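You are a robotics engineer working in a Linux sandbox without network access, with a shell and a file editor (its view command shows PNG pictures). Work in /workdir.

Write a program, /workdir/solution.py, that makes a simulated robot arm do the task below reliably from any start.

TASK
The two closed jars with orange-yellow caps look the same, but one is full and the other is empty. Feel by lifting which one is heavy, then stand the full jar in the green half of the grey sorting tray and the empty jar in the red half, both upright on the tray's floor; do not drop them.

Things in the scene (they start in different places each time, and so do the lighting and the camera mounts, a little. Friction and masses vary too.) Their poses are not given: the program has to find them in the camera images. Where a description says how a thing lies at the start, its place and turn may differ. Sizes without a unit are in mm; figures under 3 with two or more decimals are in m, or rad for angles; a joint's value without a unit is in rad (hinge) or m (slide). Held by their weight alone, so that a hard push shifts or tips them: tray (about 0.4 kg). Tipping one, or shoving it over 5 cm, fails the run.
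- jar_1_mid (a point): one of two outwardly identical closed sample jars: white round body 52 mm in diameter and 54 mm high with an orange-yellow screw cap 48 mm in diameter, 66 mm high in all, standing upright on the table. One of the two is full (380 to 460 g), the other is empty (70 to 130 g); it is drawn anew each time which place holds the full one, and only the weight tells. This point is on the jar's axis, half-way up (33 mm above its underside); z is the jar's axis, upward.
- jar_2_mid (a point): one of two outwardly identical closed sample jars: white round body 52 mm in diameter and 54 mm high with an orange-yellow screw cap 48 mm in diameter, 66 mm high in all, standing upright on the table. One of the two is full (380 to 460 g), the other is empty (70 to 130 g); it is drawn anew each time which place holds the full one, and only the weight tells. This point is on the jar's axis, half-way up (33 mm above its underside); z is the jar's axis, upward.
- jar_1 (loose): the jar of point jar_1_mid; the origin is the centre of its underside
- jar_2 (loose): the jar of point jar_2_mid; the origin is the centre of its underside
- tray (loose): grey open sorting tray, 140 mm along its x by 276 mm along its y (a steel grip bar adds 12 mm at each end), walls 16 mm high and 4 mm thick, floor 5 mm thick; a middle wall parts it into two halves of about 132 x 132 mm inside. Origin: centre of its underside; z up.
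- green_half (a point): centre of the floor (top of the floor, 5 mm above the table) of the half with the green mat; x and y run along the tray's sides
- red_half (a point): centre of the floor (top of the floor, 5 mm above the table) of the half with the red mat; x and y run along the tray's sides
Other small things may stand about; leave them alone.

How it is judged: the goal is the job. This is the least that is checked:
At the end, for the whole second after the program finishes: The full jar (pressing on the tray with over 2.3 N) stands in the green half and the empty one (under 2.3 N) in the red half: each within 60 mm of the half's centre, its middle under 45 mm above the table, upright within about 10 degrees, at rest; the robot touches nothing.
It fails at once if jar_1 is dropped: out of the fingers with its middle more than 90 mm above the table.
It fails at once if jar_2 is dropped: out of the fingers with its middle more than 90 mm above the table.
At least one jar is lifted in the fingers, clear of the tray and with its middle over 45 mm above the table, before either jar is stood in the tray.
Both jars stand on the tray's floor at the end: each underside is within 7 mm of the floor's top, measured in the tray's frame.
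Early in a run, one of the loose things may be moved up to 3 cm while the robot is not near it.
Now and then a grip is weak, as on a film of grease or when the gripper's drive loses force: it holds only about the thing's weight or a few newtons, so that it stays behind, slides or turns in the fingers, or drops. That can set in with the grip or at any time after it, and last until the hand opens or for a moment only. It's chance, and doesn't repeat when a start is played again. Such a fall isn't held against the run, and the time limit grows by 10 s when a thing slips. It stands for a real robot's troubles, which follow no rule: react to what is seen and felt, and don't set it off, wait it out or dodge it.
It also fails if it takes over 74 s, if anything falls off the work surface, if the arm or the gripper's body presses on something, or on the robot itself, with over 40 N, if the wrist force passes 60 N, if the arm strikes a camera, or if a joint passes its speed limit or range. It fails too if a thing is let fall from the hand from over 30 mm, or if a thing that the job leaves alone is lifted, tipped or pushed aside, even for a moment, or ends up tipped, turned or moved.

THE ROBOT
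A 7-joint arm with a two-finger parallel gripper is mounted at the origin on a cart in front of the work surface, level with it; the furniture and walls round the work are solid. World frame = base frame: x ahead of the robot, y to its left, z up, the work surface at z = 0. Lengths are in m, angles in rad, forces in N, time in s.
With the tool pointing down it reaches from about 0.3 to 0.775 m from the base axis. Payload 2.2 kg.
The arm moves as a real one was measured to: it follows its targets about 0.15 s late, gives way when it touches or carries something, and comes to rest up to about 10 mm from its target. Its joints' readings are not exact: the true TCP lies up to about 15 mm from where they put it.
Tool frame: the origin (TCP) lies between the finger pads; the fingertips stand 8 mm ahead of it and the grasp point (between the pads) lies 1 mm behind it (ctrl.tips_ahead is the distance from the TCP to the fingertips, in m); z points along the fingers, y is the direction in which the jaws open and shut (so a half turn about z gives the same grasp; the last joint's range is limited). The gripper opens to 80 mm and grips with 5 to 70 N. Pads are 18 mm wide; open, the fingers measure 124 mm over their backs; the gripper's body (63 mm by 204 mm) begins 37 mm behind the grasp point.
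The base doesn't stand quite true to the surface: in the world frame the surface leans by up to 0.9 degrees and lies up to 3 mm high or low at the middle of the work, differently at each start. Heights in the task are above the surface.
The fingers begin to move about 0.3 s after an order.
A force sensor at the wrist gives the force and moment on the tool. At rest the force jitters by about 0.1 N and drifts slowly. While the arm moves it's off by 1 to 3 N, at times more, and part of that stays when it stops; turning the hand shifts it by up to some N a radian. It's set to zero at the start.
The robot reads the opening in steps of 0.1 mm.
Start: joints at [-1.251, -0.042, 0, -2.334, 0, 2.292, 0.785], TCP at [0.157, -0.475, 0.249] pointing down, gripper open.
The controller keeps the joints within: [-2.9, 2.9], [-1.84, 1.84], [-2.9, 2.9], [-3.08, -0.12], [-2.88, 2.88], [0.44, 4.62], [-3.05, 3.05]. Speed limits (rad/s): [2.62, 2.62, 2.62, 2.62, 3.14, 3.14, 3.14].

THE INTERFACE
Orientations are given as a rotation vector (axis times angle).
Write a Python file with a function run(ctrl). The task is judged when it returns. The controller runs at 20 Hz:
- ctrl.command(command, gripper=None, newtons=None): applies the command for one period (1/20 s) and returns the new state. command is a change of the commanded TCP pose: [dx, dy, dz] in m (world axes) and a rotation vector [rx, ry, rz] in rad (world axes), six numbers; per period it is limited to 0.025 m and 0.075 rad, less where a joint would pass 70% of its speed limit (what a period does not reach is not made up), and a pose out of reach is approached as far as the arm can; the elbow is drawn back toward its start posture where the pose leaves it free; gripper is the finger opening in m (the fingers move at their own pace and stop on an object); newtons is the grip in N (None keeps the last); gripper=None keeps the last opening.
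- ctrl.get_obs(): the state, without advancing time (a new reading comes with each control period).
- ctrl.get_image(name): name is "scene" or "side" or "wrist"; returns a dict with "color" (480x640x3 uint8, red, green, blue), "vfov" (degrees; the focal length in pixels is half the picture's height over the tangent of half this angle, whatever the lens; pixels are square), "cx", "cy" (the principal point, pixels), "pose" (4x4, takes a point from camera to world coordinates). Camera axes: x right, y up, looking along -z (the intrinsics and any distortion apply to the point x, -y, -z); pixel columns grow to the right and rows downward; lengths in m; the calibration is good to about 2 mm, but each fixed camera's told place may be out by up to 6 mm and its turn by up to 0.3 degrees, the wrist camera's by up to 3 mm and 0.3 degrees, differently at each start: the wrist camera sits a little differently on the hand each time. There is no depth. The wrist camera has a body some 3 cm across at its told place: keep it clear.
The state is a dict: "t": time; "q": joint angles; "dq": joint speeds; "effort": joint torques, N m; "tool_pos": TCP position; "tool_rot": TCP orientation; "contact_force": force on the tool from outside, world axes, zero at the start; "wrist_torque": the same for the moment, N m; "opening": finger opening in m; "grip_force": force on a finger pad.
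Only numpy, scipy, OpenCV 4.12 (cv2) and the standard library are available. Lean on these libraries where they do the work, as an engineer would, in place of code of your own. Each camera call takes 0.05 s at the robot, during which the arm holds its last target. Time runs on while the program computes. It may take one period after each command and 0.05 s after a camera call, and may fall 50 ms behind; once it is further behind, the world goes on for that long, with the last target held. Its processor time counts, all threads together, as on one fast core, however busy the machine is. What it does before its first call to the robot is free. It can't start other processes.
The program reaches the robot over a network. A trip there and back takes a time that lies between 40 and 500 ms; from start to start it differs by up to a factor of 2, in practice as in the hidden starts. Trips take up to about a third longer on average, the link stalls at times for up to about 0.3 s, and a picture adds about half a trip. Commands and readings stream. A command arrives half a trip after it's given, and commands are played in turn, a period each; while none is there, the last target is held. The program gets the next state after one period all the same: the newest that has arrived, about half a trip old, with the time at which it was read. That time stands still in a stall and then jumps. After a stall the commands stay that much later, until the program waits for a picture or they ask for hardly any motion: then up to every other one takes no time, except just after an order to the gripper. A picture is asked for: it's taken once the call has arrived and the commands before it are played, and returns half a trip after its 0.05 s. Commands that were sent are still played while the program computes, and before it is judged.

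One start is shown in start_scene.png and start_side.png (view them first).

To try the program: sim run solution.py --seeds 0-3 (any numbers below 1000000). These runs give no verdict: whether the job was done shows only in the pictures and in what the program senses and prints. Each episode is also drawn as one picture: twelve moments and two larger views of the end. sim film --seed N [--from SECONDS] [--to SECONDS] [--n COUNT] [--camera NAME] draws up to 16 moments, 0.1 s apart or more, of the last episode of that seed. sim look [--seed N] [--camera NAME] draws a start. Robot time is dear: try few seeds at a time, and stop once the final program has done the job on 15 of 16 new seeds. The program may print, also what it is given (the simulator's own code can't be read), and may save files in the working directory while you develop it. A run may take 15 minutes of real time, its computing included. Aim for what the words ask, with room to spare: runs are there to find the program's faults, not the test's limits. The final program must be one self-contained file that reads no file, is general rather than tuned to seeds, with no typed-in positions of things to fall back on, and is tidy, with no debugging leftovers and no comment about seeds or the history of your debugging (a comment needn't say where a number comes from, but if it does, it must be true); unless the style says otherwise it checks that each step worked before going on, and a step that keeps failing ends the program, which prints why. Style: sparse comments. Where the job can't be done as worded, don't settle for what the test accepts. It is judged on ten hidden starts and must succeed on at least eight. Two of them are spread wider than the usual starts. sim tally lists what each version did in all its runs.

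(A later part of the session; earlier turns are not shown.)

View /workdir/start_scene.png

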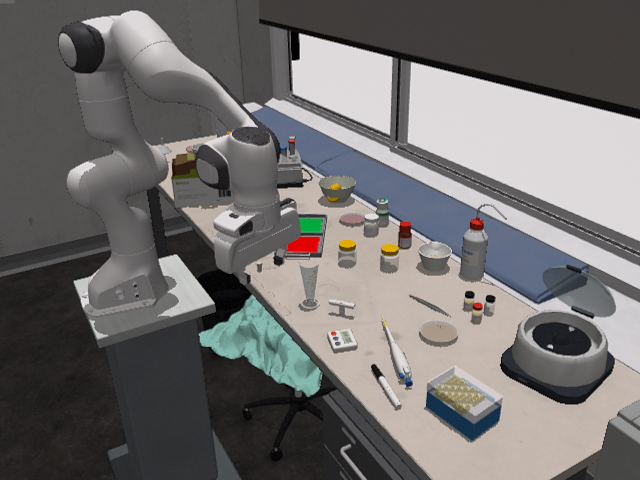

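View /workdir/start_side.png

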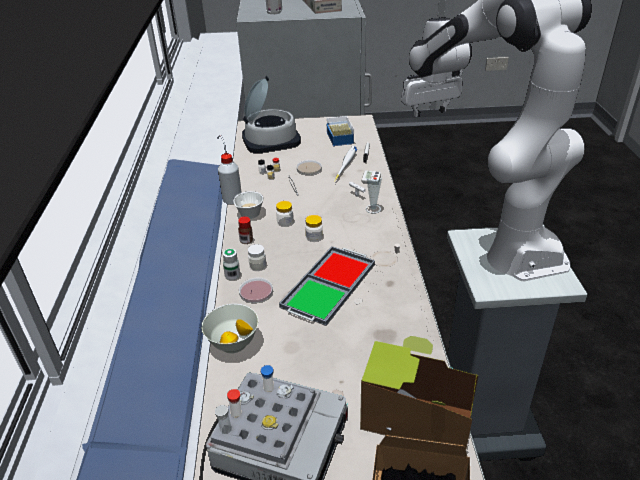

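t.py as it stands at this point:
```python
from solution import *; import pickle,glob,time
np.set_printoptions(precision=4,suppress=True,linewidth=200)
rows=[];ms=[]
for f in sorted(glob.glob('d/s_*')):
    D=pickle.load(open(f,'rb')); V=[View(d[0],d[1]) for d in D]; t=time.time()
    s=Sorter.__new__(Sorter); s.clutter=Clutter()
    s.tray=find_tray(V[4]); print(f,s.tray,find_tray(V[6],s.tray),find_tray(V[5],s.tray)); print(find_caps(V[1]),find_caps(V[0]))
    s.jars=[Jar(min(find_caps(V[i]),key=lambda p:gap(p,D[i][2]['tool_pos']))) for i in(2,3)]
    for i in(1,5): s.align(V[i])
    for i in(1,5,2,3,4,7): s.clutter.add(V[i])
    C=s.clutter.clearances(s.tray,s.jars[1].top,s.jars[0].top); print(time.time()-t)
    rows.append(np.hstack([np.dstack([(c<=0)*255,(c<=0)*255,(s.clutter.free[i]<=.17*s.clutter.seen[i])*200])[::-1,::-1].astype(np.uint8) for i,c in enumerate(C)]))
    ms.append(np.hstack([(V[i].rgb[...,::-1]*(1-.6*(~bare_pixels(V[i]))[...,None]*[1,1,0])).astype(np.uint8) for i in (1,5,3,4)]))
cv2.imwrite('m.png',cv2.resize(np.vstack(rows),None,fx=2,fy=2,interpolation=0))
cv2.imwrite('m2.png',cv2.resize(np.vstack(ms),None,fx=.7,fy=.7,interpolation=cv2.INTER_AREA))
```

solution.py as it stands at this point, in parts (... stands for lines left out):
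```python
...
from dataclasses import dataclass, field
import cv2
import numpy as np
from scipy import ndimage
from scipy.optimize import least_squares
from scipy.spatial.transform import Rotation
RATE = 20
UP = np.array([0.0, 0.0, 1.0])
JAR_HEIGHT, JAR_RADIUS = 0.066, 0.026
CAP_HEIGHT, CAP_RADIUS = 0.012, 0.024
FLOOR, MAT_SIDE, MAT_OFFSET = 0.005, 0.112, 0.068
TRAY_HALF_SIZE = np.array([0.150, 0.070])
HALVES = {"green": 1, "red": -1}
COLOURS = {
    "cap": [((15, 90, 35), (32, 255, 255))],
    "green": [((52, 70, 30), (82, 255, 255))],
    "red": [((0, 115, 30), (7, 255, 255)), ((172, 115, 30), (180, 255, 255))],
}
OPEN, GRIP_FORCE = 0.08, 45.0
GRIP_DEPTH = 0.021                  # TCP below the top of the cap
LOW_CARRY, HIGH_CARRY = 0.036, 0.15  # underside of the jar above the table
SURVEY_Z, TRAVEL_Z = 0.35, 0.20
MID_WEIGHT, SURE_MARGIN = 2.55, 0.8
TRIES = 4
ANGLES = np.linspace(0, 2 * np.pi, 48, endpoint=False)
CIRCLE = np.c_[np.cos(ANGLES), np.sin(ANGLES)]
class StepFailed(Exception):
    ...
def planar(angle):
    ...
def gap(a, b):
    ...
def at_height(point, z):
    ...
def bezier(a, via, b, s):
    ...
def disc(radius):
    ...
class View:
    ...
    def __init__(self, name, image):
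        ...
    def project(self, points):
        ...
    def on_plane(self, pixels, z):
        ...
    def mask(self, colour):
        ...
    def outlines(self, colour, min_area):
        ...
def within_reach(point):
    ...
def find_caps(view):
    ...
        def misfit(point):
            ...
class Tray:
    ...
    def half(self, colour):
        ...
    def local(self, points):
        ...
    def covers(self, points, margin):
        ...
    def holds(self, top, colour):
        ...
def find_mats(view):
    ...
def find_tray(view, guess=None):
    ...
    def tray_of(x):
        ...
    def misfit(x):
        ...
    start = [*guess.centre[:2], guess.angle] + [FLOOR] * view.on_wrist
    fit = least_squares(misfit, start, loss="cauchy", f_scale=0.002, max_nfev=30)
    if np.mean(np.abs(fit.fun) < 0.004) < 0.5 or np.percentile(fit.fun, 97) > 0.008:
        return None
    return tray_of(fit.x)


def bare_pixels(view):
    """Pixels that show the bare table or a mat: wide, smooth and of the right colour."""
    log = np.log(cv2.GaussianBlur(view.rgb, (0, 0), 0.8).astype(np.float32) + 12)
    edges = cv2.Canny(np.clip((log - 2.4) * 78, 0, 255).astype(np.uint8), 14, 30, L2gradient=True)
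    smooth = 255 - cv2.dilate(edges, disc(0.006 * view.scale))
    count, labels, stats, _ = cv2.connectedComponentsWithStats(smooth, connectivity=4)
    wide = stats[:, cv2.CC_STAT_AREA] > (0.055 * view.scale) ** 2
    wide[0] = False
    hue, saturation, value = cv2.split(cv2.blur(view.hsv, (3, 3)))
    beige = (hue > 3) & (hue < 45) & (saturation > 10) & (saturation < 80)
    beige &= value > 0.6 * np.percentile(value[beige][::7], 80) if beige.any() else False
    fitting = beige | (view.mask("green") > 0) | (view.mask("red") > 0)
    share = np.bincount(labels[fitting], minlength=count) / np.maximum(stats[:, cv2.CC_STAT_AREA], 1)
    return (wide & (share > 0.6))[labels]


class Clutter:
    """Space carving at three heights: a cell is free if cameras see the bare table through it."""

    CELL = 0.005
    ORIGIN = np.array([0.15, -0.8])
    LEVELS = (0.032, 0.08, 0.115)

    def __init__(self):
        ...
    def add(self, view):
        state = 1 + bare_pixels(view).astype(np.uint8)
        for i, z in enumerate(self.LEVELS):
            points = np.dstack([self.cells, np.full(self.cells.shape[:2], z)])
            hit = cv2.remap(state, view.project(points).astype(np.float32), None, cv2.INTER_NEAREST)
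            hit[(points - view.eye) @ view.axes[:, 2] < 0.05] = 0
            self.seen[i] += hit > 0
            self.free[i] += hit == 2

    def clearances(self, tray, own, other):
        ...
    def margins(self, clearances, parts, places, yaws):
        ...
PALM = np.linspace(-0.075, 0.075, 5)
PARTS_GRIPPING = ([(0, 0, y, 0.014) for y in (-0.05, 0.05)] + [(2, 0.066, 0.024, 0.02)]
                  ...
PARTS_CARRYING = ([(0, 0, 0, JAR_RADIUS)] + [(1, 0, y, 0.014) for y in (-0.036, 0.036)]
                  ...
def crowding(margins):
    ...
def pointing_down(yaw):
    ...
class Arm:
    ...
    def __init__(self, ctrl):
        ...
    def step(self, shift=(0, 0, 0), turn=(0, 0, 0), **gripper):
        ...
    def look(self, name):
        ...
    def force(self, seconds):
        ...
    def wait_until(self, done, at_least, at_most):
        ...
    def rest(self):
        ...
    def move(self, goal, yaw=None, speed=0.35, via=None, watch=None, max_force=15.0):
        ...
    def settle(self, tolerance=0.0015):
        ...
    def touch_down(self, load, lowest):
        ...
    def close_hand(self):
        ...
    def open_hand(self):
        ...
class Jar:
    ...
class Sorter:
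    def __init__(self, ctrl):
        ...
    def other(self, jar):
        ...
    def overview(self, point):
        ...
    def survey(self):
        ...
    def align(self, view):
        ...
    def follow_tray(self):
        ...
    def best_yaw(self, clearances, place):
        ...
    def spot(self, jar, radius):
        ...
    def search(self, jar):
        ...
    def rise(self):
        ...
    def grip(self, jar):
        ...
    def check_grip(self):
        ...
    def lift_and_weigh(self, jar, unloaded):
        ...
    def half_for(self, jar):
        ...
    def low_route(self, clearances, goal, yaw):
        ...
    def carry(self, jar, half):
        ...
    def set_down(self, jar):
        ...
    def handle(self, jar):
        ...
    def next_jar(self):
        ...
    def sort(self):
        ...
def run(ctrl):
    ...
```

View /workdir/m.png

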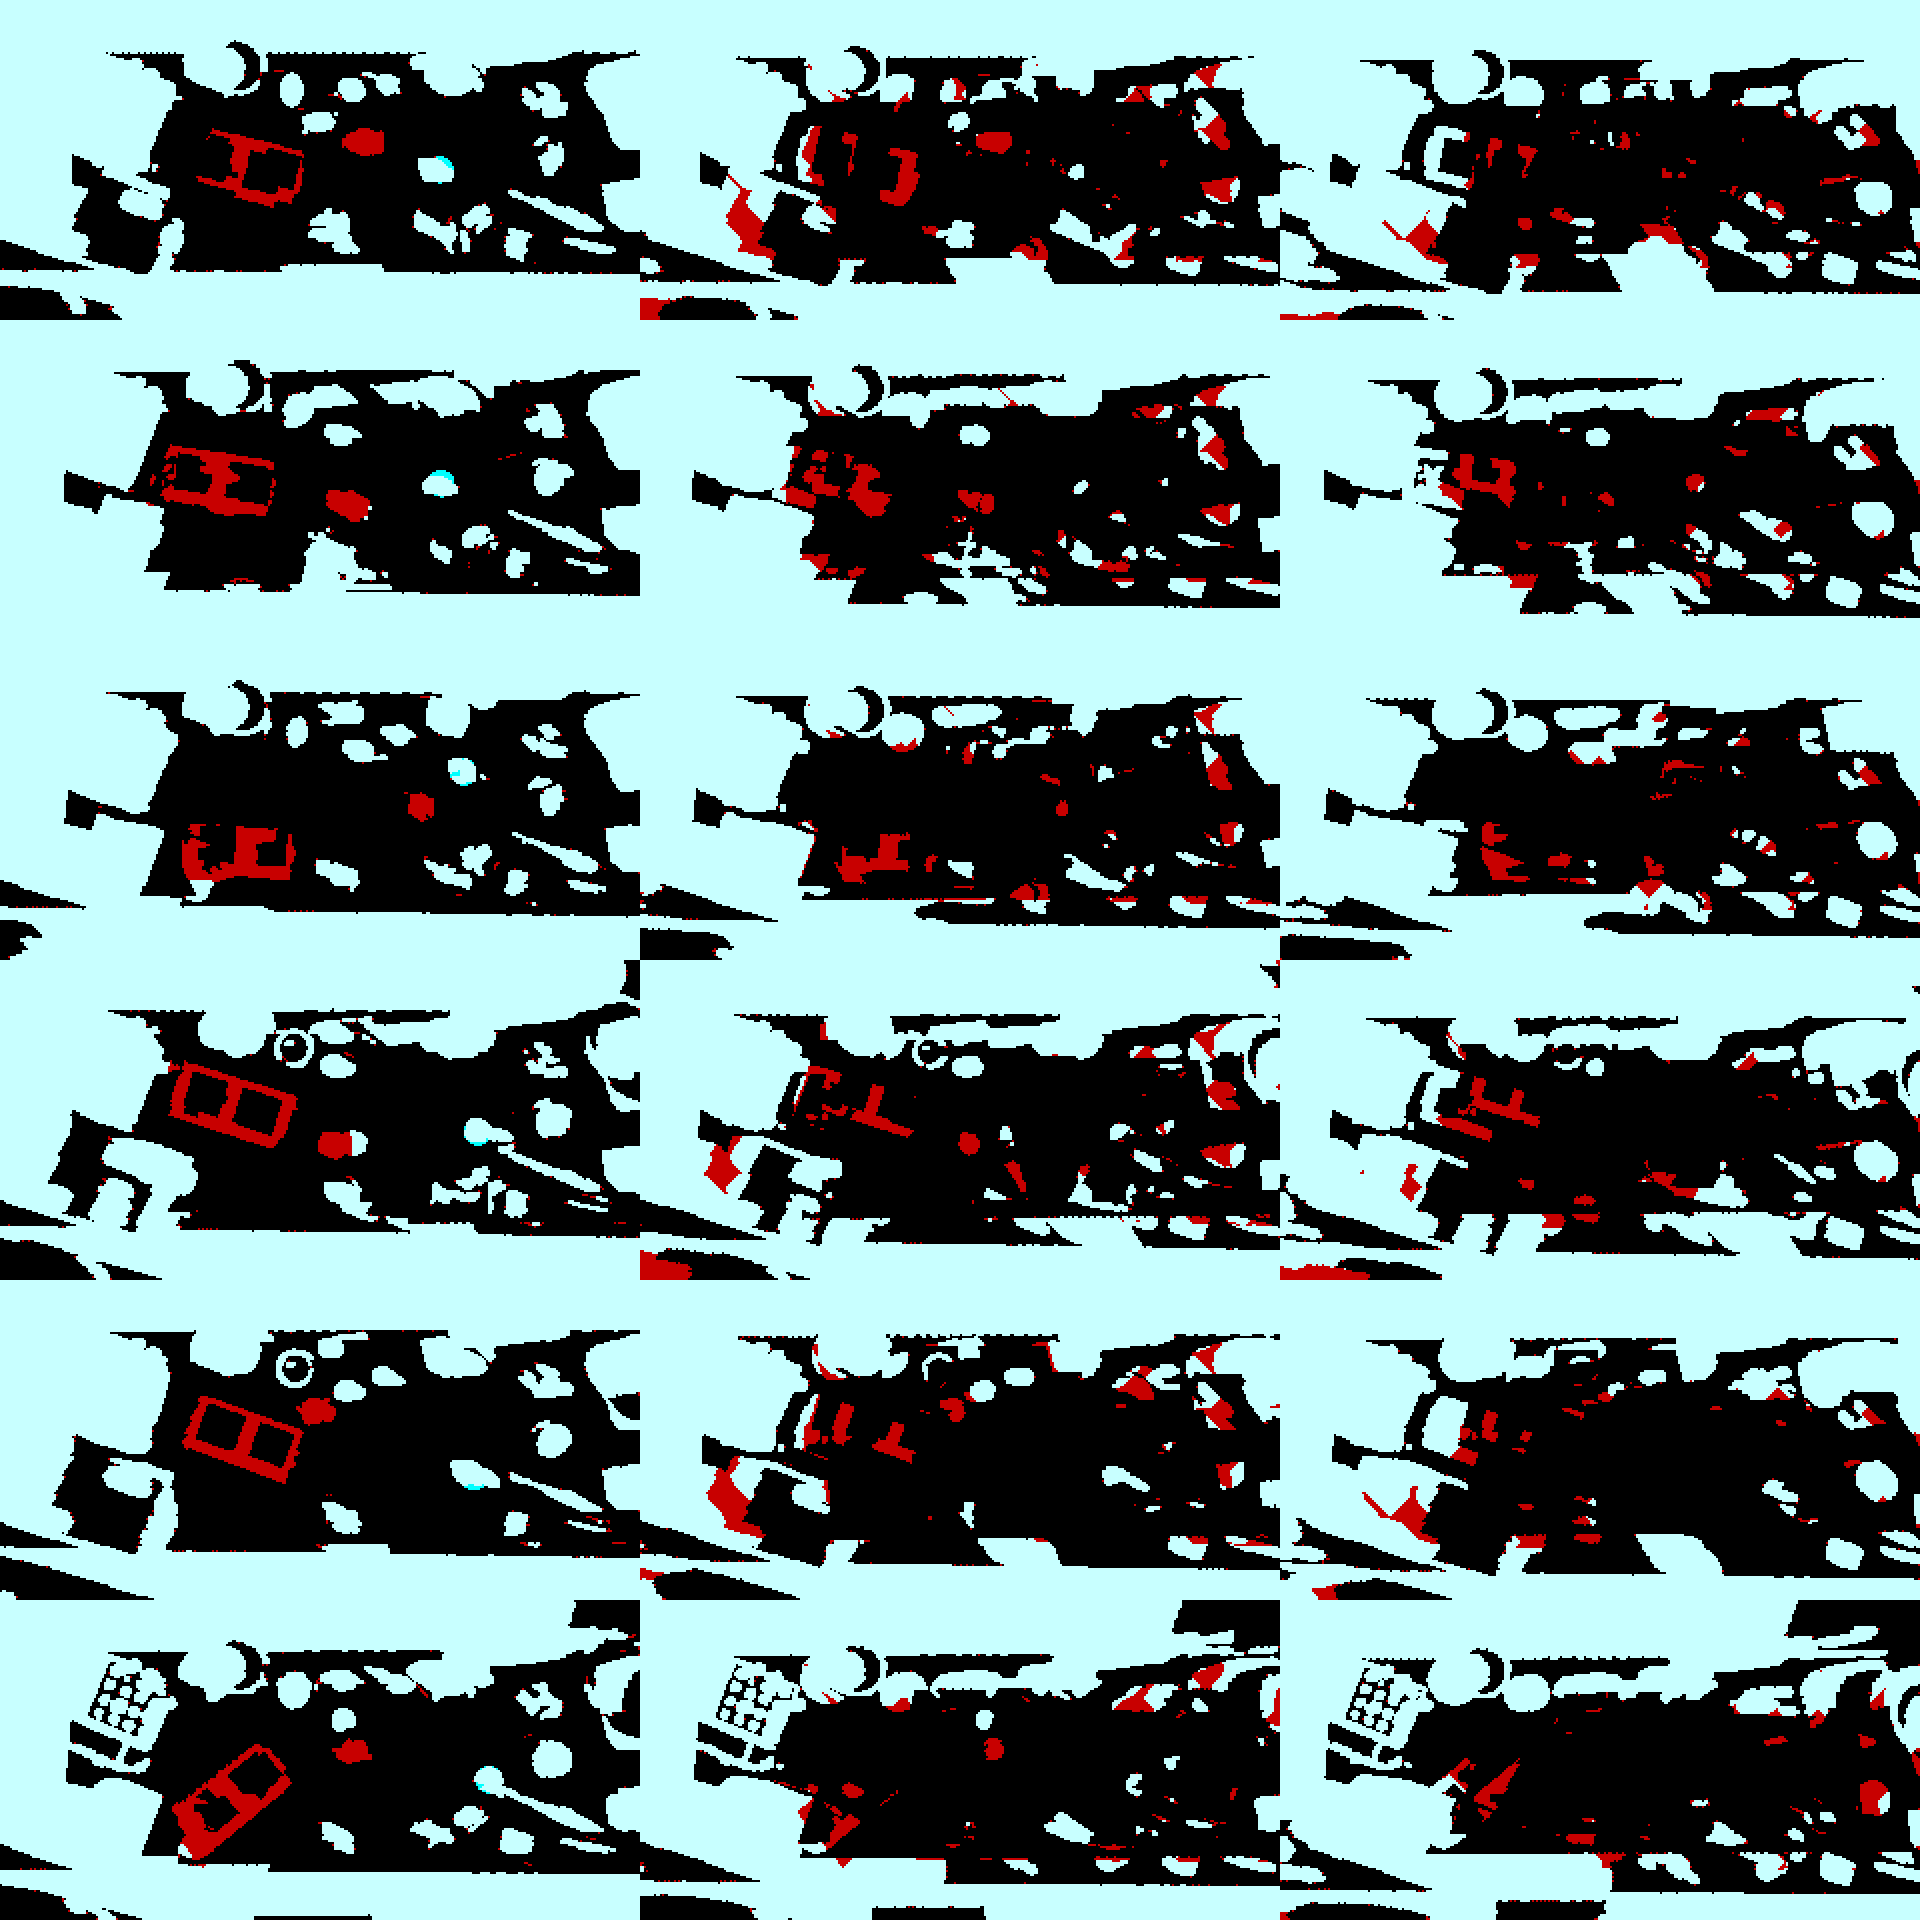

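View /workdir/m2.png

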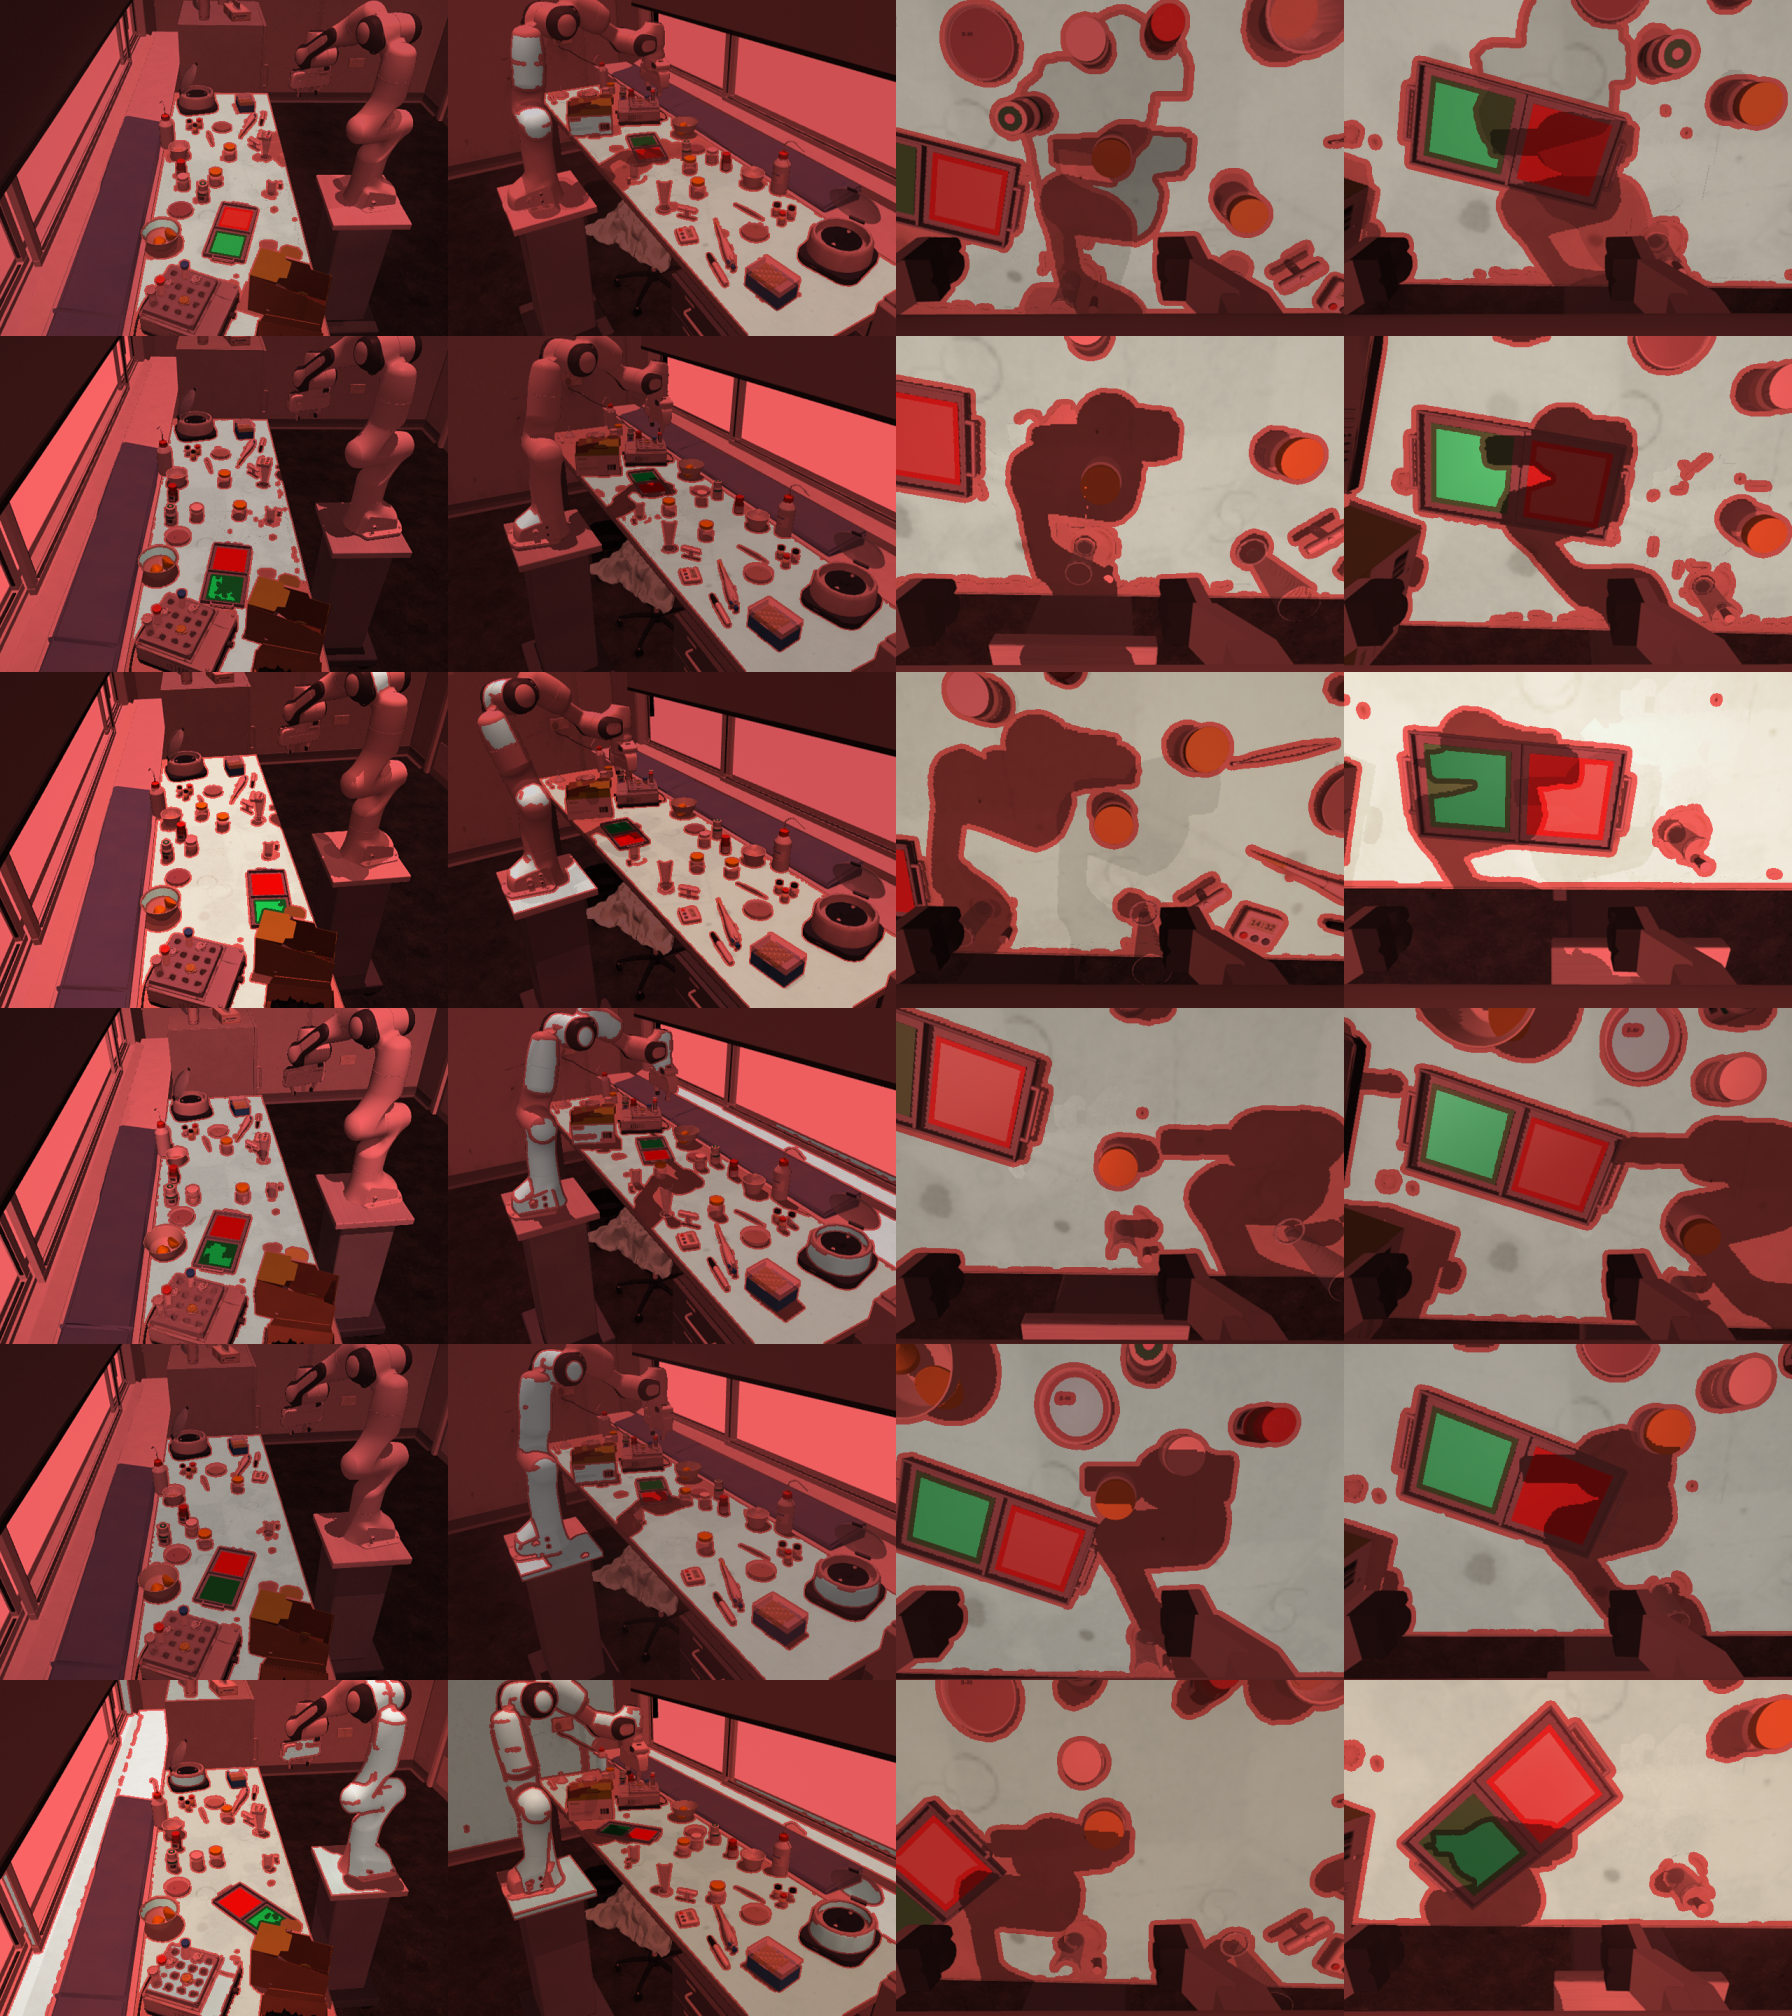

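```bash
cd /workdir; python3 - <<'E'
s=open('solution.py').read()
a=s.index('def bare_pixels'); b=s.index('class Clutter')
s=s[:a]+'''def classify(view):
    """Per pixel: BARE on the table or a mat, UNKNOWN on other wide smooth areas such as shadows, else BUSY."""
    log = np.log(cv2.GaussianBlur(view.rgb, (0, 0), 0.8).astype(np.float32) + 12)
    edges = cv2.Canny(np.clip((log - 2.4) * 78, 0, 255).astype(np.uint8), 14, 30, L2gradient=True)
    smooth = 255 - cv2.dilate(edges, disc(0.006 * view.scale))
    count, labels, stats, _ = cv2.connectedComponentsWithStats(smooth, connectivity=4)
    area = np.maximum(stats[:, cv2.CC_STAT_AREA], 1)
    area[0] = 1

    def mean(image):
        return np.bincount(labels.ravel(), image.ravel(), count) / area

    warmth, brightness = mean(log[..., 0] - log[..., 2]), mean(log[..., 1])
    on_mat = mean(view.mask("green") | view.mask("red")) > 128
    wide = area > (0.055 * view.scale) ** 2
    beige = wide & ~on_mat & (warmth > 0.03) & (warmth < 0.5)
    table = np.argmax(np.where(beige, np.log(area) + 3 * brightness, -np.inf))
    like_table = beige & (np.abs(warmth - warmth[table]) < 0.04) & (brightness > brightness[table] - 0.35)
    return np.select([~wide, like_table | on_mat], [BUSY, BARE], UNKNOWN).astype(np.uint8)[labels]


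'''+s[b:]
s=s.replace("state = 1 + bare_pixels(view).astype(np.uint8)","state = classify(view)").replace("< 0.05] = 0","< 0.05] = UNKNOWN").replace("hit > 0","hit != UNKNOWN").replace("hit == 2","hit == BARE")
s=s.replace("TRIES = 4\n","TRIES = 4\nUNKNOWN, BUSY, BARE = range(3)\n")
open('solution.py','w').write(s)
E
sed -i 's/~bare_pixels(V\[i\])/classify(V[i])!=2/' t.py; python3 t.py | grep -v '^[d\[]'; cat solution.py wrap.py > dev.py; sim run dev.py --seeds 0-3
```

View /workdir/m.png

```text
0.1795802116394043
0.17737936973571777
0.18595075607299805
0.16255664825439453
0.18593478202819824
0.18699264526367188
seed 0: ran (58.07 s, 0.07 s of it while the program computed)
  peaks (forces smoothed over 0.04 s; joint_speed as a share of its limit): {'wrist_N': 15.43, 'joint_speed': 0.56}
  printed:
      spot 12.1 True [0.6191 0.0117 0.0777] [-145. -124.] dz -4.7
      spot 14.3 True [0.6184 0.0134 0.0773] [-144. -123.] dz -5.1
    t=20.8: jar 2 weighs 1.13 N
    route low [-1.49 -1.46]
      spot 28.7 True [0.5275 0.1242 0.0813] [-72.   1.] dz -1.0
      spot 33.3 True [ 0.4656 -0.3722  0.074 ] [-559. -114.] dz -8.4
      spot 34.3 True [ 0.466  -0.3722  0.0744] [-558. -114.] dz -7.9
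      spot 36.4 True [ 0.4675 -0.3702  0.074 ] [-556. -115.] dz -8.4
    t=42.9: jar 1 weighs 3.81 N
    route HIGH [1.03 1.02]
      spot 56.5 True [0.5783 0.2519 0.0842] [66. -2.] dz 1.8
    done: 3.81 N jar in the green half, 1.13 N jar in the red half
    d/r_58075.pkl
seed 1: ran (64.5 s, 0.08 s of it while the program computed)
  peaks (forces smoothed over 0.04 s; joint_speed as a share of its limit): {'wrist_N': 13.4, 'joint_speed': 0.36}
  printed:
      spot 11.7 True [ 0.571  -0.0875  0.0728] [-307.  108.] dz -3.7
      spot 13.9 True [ 0.5711 -0.0853  0.0719] [-305.  106.] dz -4.5
    t=20.4: jar 2 weighs 1.08 N
    route low [0.34 0.32]
      spot 28.9 True [0.5002 0.1632 0.0753] [-68.   3.] dz -1.2
      spot 32.9 True [ 0.4889 -0.4415  0.0758] [-527.  397.] dz -0.7
      spot 37.9 True [ 0.492  -0.4432  0.0751] [-530.  396.] dz -1.4
      spot 40.7 True [ 0.4929 -0.4418  0.0739] [-530.  394.] dz -2.6
    t=47.5: jar 1 weighs 4.25 N
    route HIGH [-1.83 -0.92]
      spot 62.9 True [0.4189 0.2706 0.0775] [66. -3.] dz 1.0
    done: 4.25 N jar in the green half, 1.08 N jar in the red half
    d/r_61089.pkl
seed 2: ran (40.54 s, 0.07 s of it while the program computed)
  peaks (forces smoothed over 0.04 s; joint_speed as a share of its limit): {'wrist_N': 9.26, 'joint_speed': 0.55}
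  printed:
      spot 11.4 True [ 0.4848 -0.0243  0.071 ] [-270.   22.] dz -7.7
      spot 13.4 True [ 0.4848 -0.0219  0.0707] [-268.   22.] dz -8.0
    t=19.7: jar 2 weighs 1.30 N
    route low [-0.96 -0.72]
      spot 27.6 True [0.5644 0.1563 0.0783] [-74.   2.] dz -0.4
      spot 30.9 True [ 0.5191 -0.3933  0.0696] [-610. -125.] dz -9.1
      spot 32.5 True [ 0.52   -0.3912  0.0691] [-608. -125.] dz -9.5
    t=36.7: jar 1: the jar slipped
    stopped: the hand ran into something
    d/r_60042.pkl
seed 3: ran (55.93 s, 0.12 s of it while the program computed)
  peaks (forces smoothed over 0.04 s; joint_speed as a share of its limit): {'wrist_N': 9.65, 'joint_speed': 0.28}
  printed:
      spot 11.2 True [ 0.4871 -0.065   0.0703] [-324.   11.] dz -6.9
      spot 13.5 True [ 0.4872 -0.063   0.0696] [-322.   12.] dz -7.5
    t=19.9: jar 2 weighs 1.17 N
    route low [-0.04 -0.07]
      spot 27.9 True [0.5356 0.181  0.0766] [-73.   3.] dz -0.5
      spot 31.5 True [ 0.5197 -0.3011  0.0709] [-551.  -58.] dz -6.2
      spot 33.2 True [ 0.5198 -0.3013  0.0715] [-552.  -58.] dz -5.7
      spot 35.2 True [ 0.5206 -0.2993  0.0705] [-550.  -59.] dz -6.7
    t=41.8: jar 1 weighs 4.20 N
    route HIGH [ 0.27 -1.18]
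      spot 54.4 True [0.5605 0.3165 0.0773] [65. -1.] dz 0.2
    done: 4.20 N jar in the green half, 1.17 N jar in the red half
    d/r_56481.pkl
seed 0 drawn, picture: /workdir/pics/film_12_0.png
seed 1 drawn, picture: /workdir/pics/film_12_1.png
seed 2 drawn, picture: /workdir/pics/film_12_2.png
seed 3 drawn, picture: /workdir/pics/film_12_3.png
4 run
```

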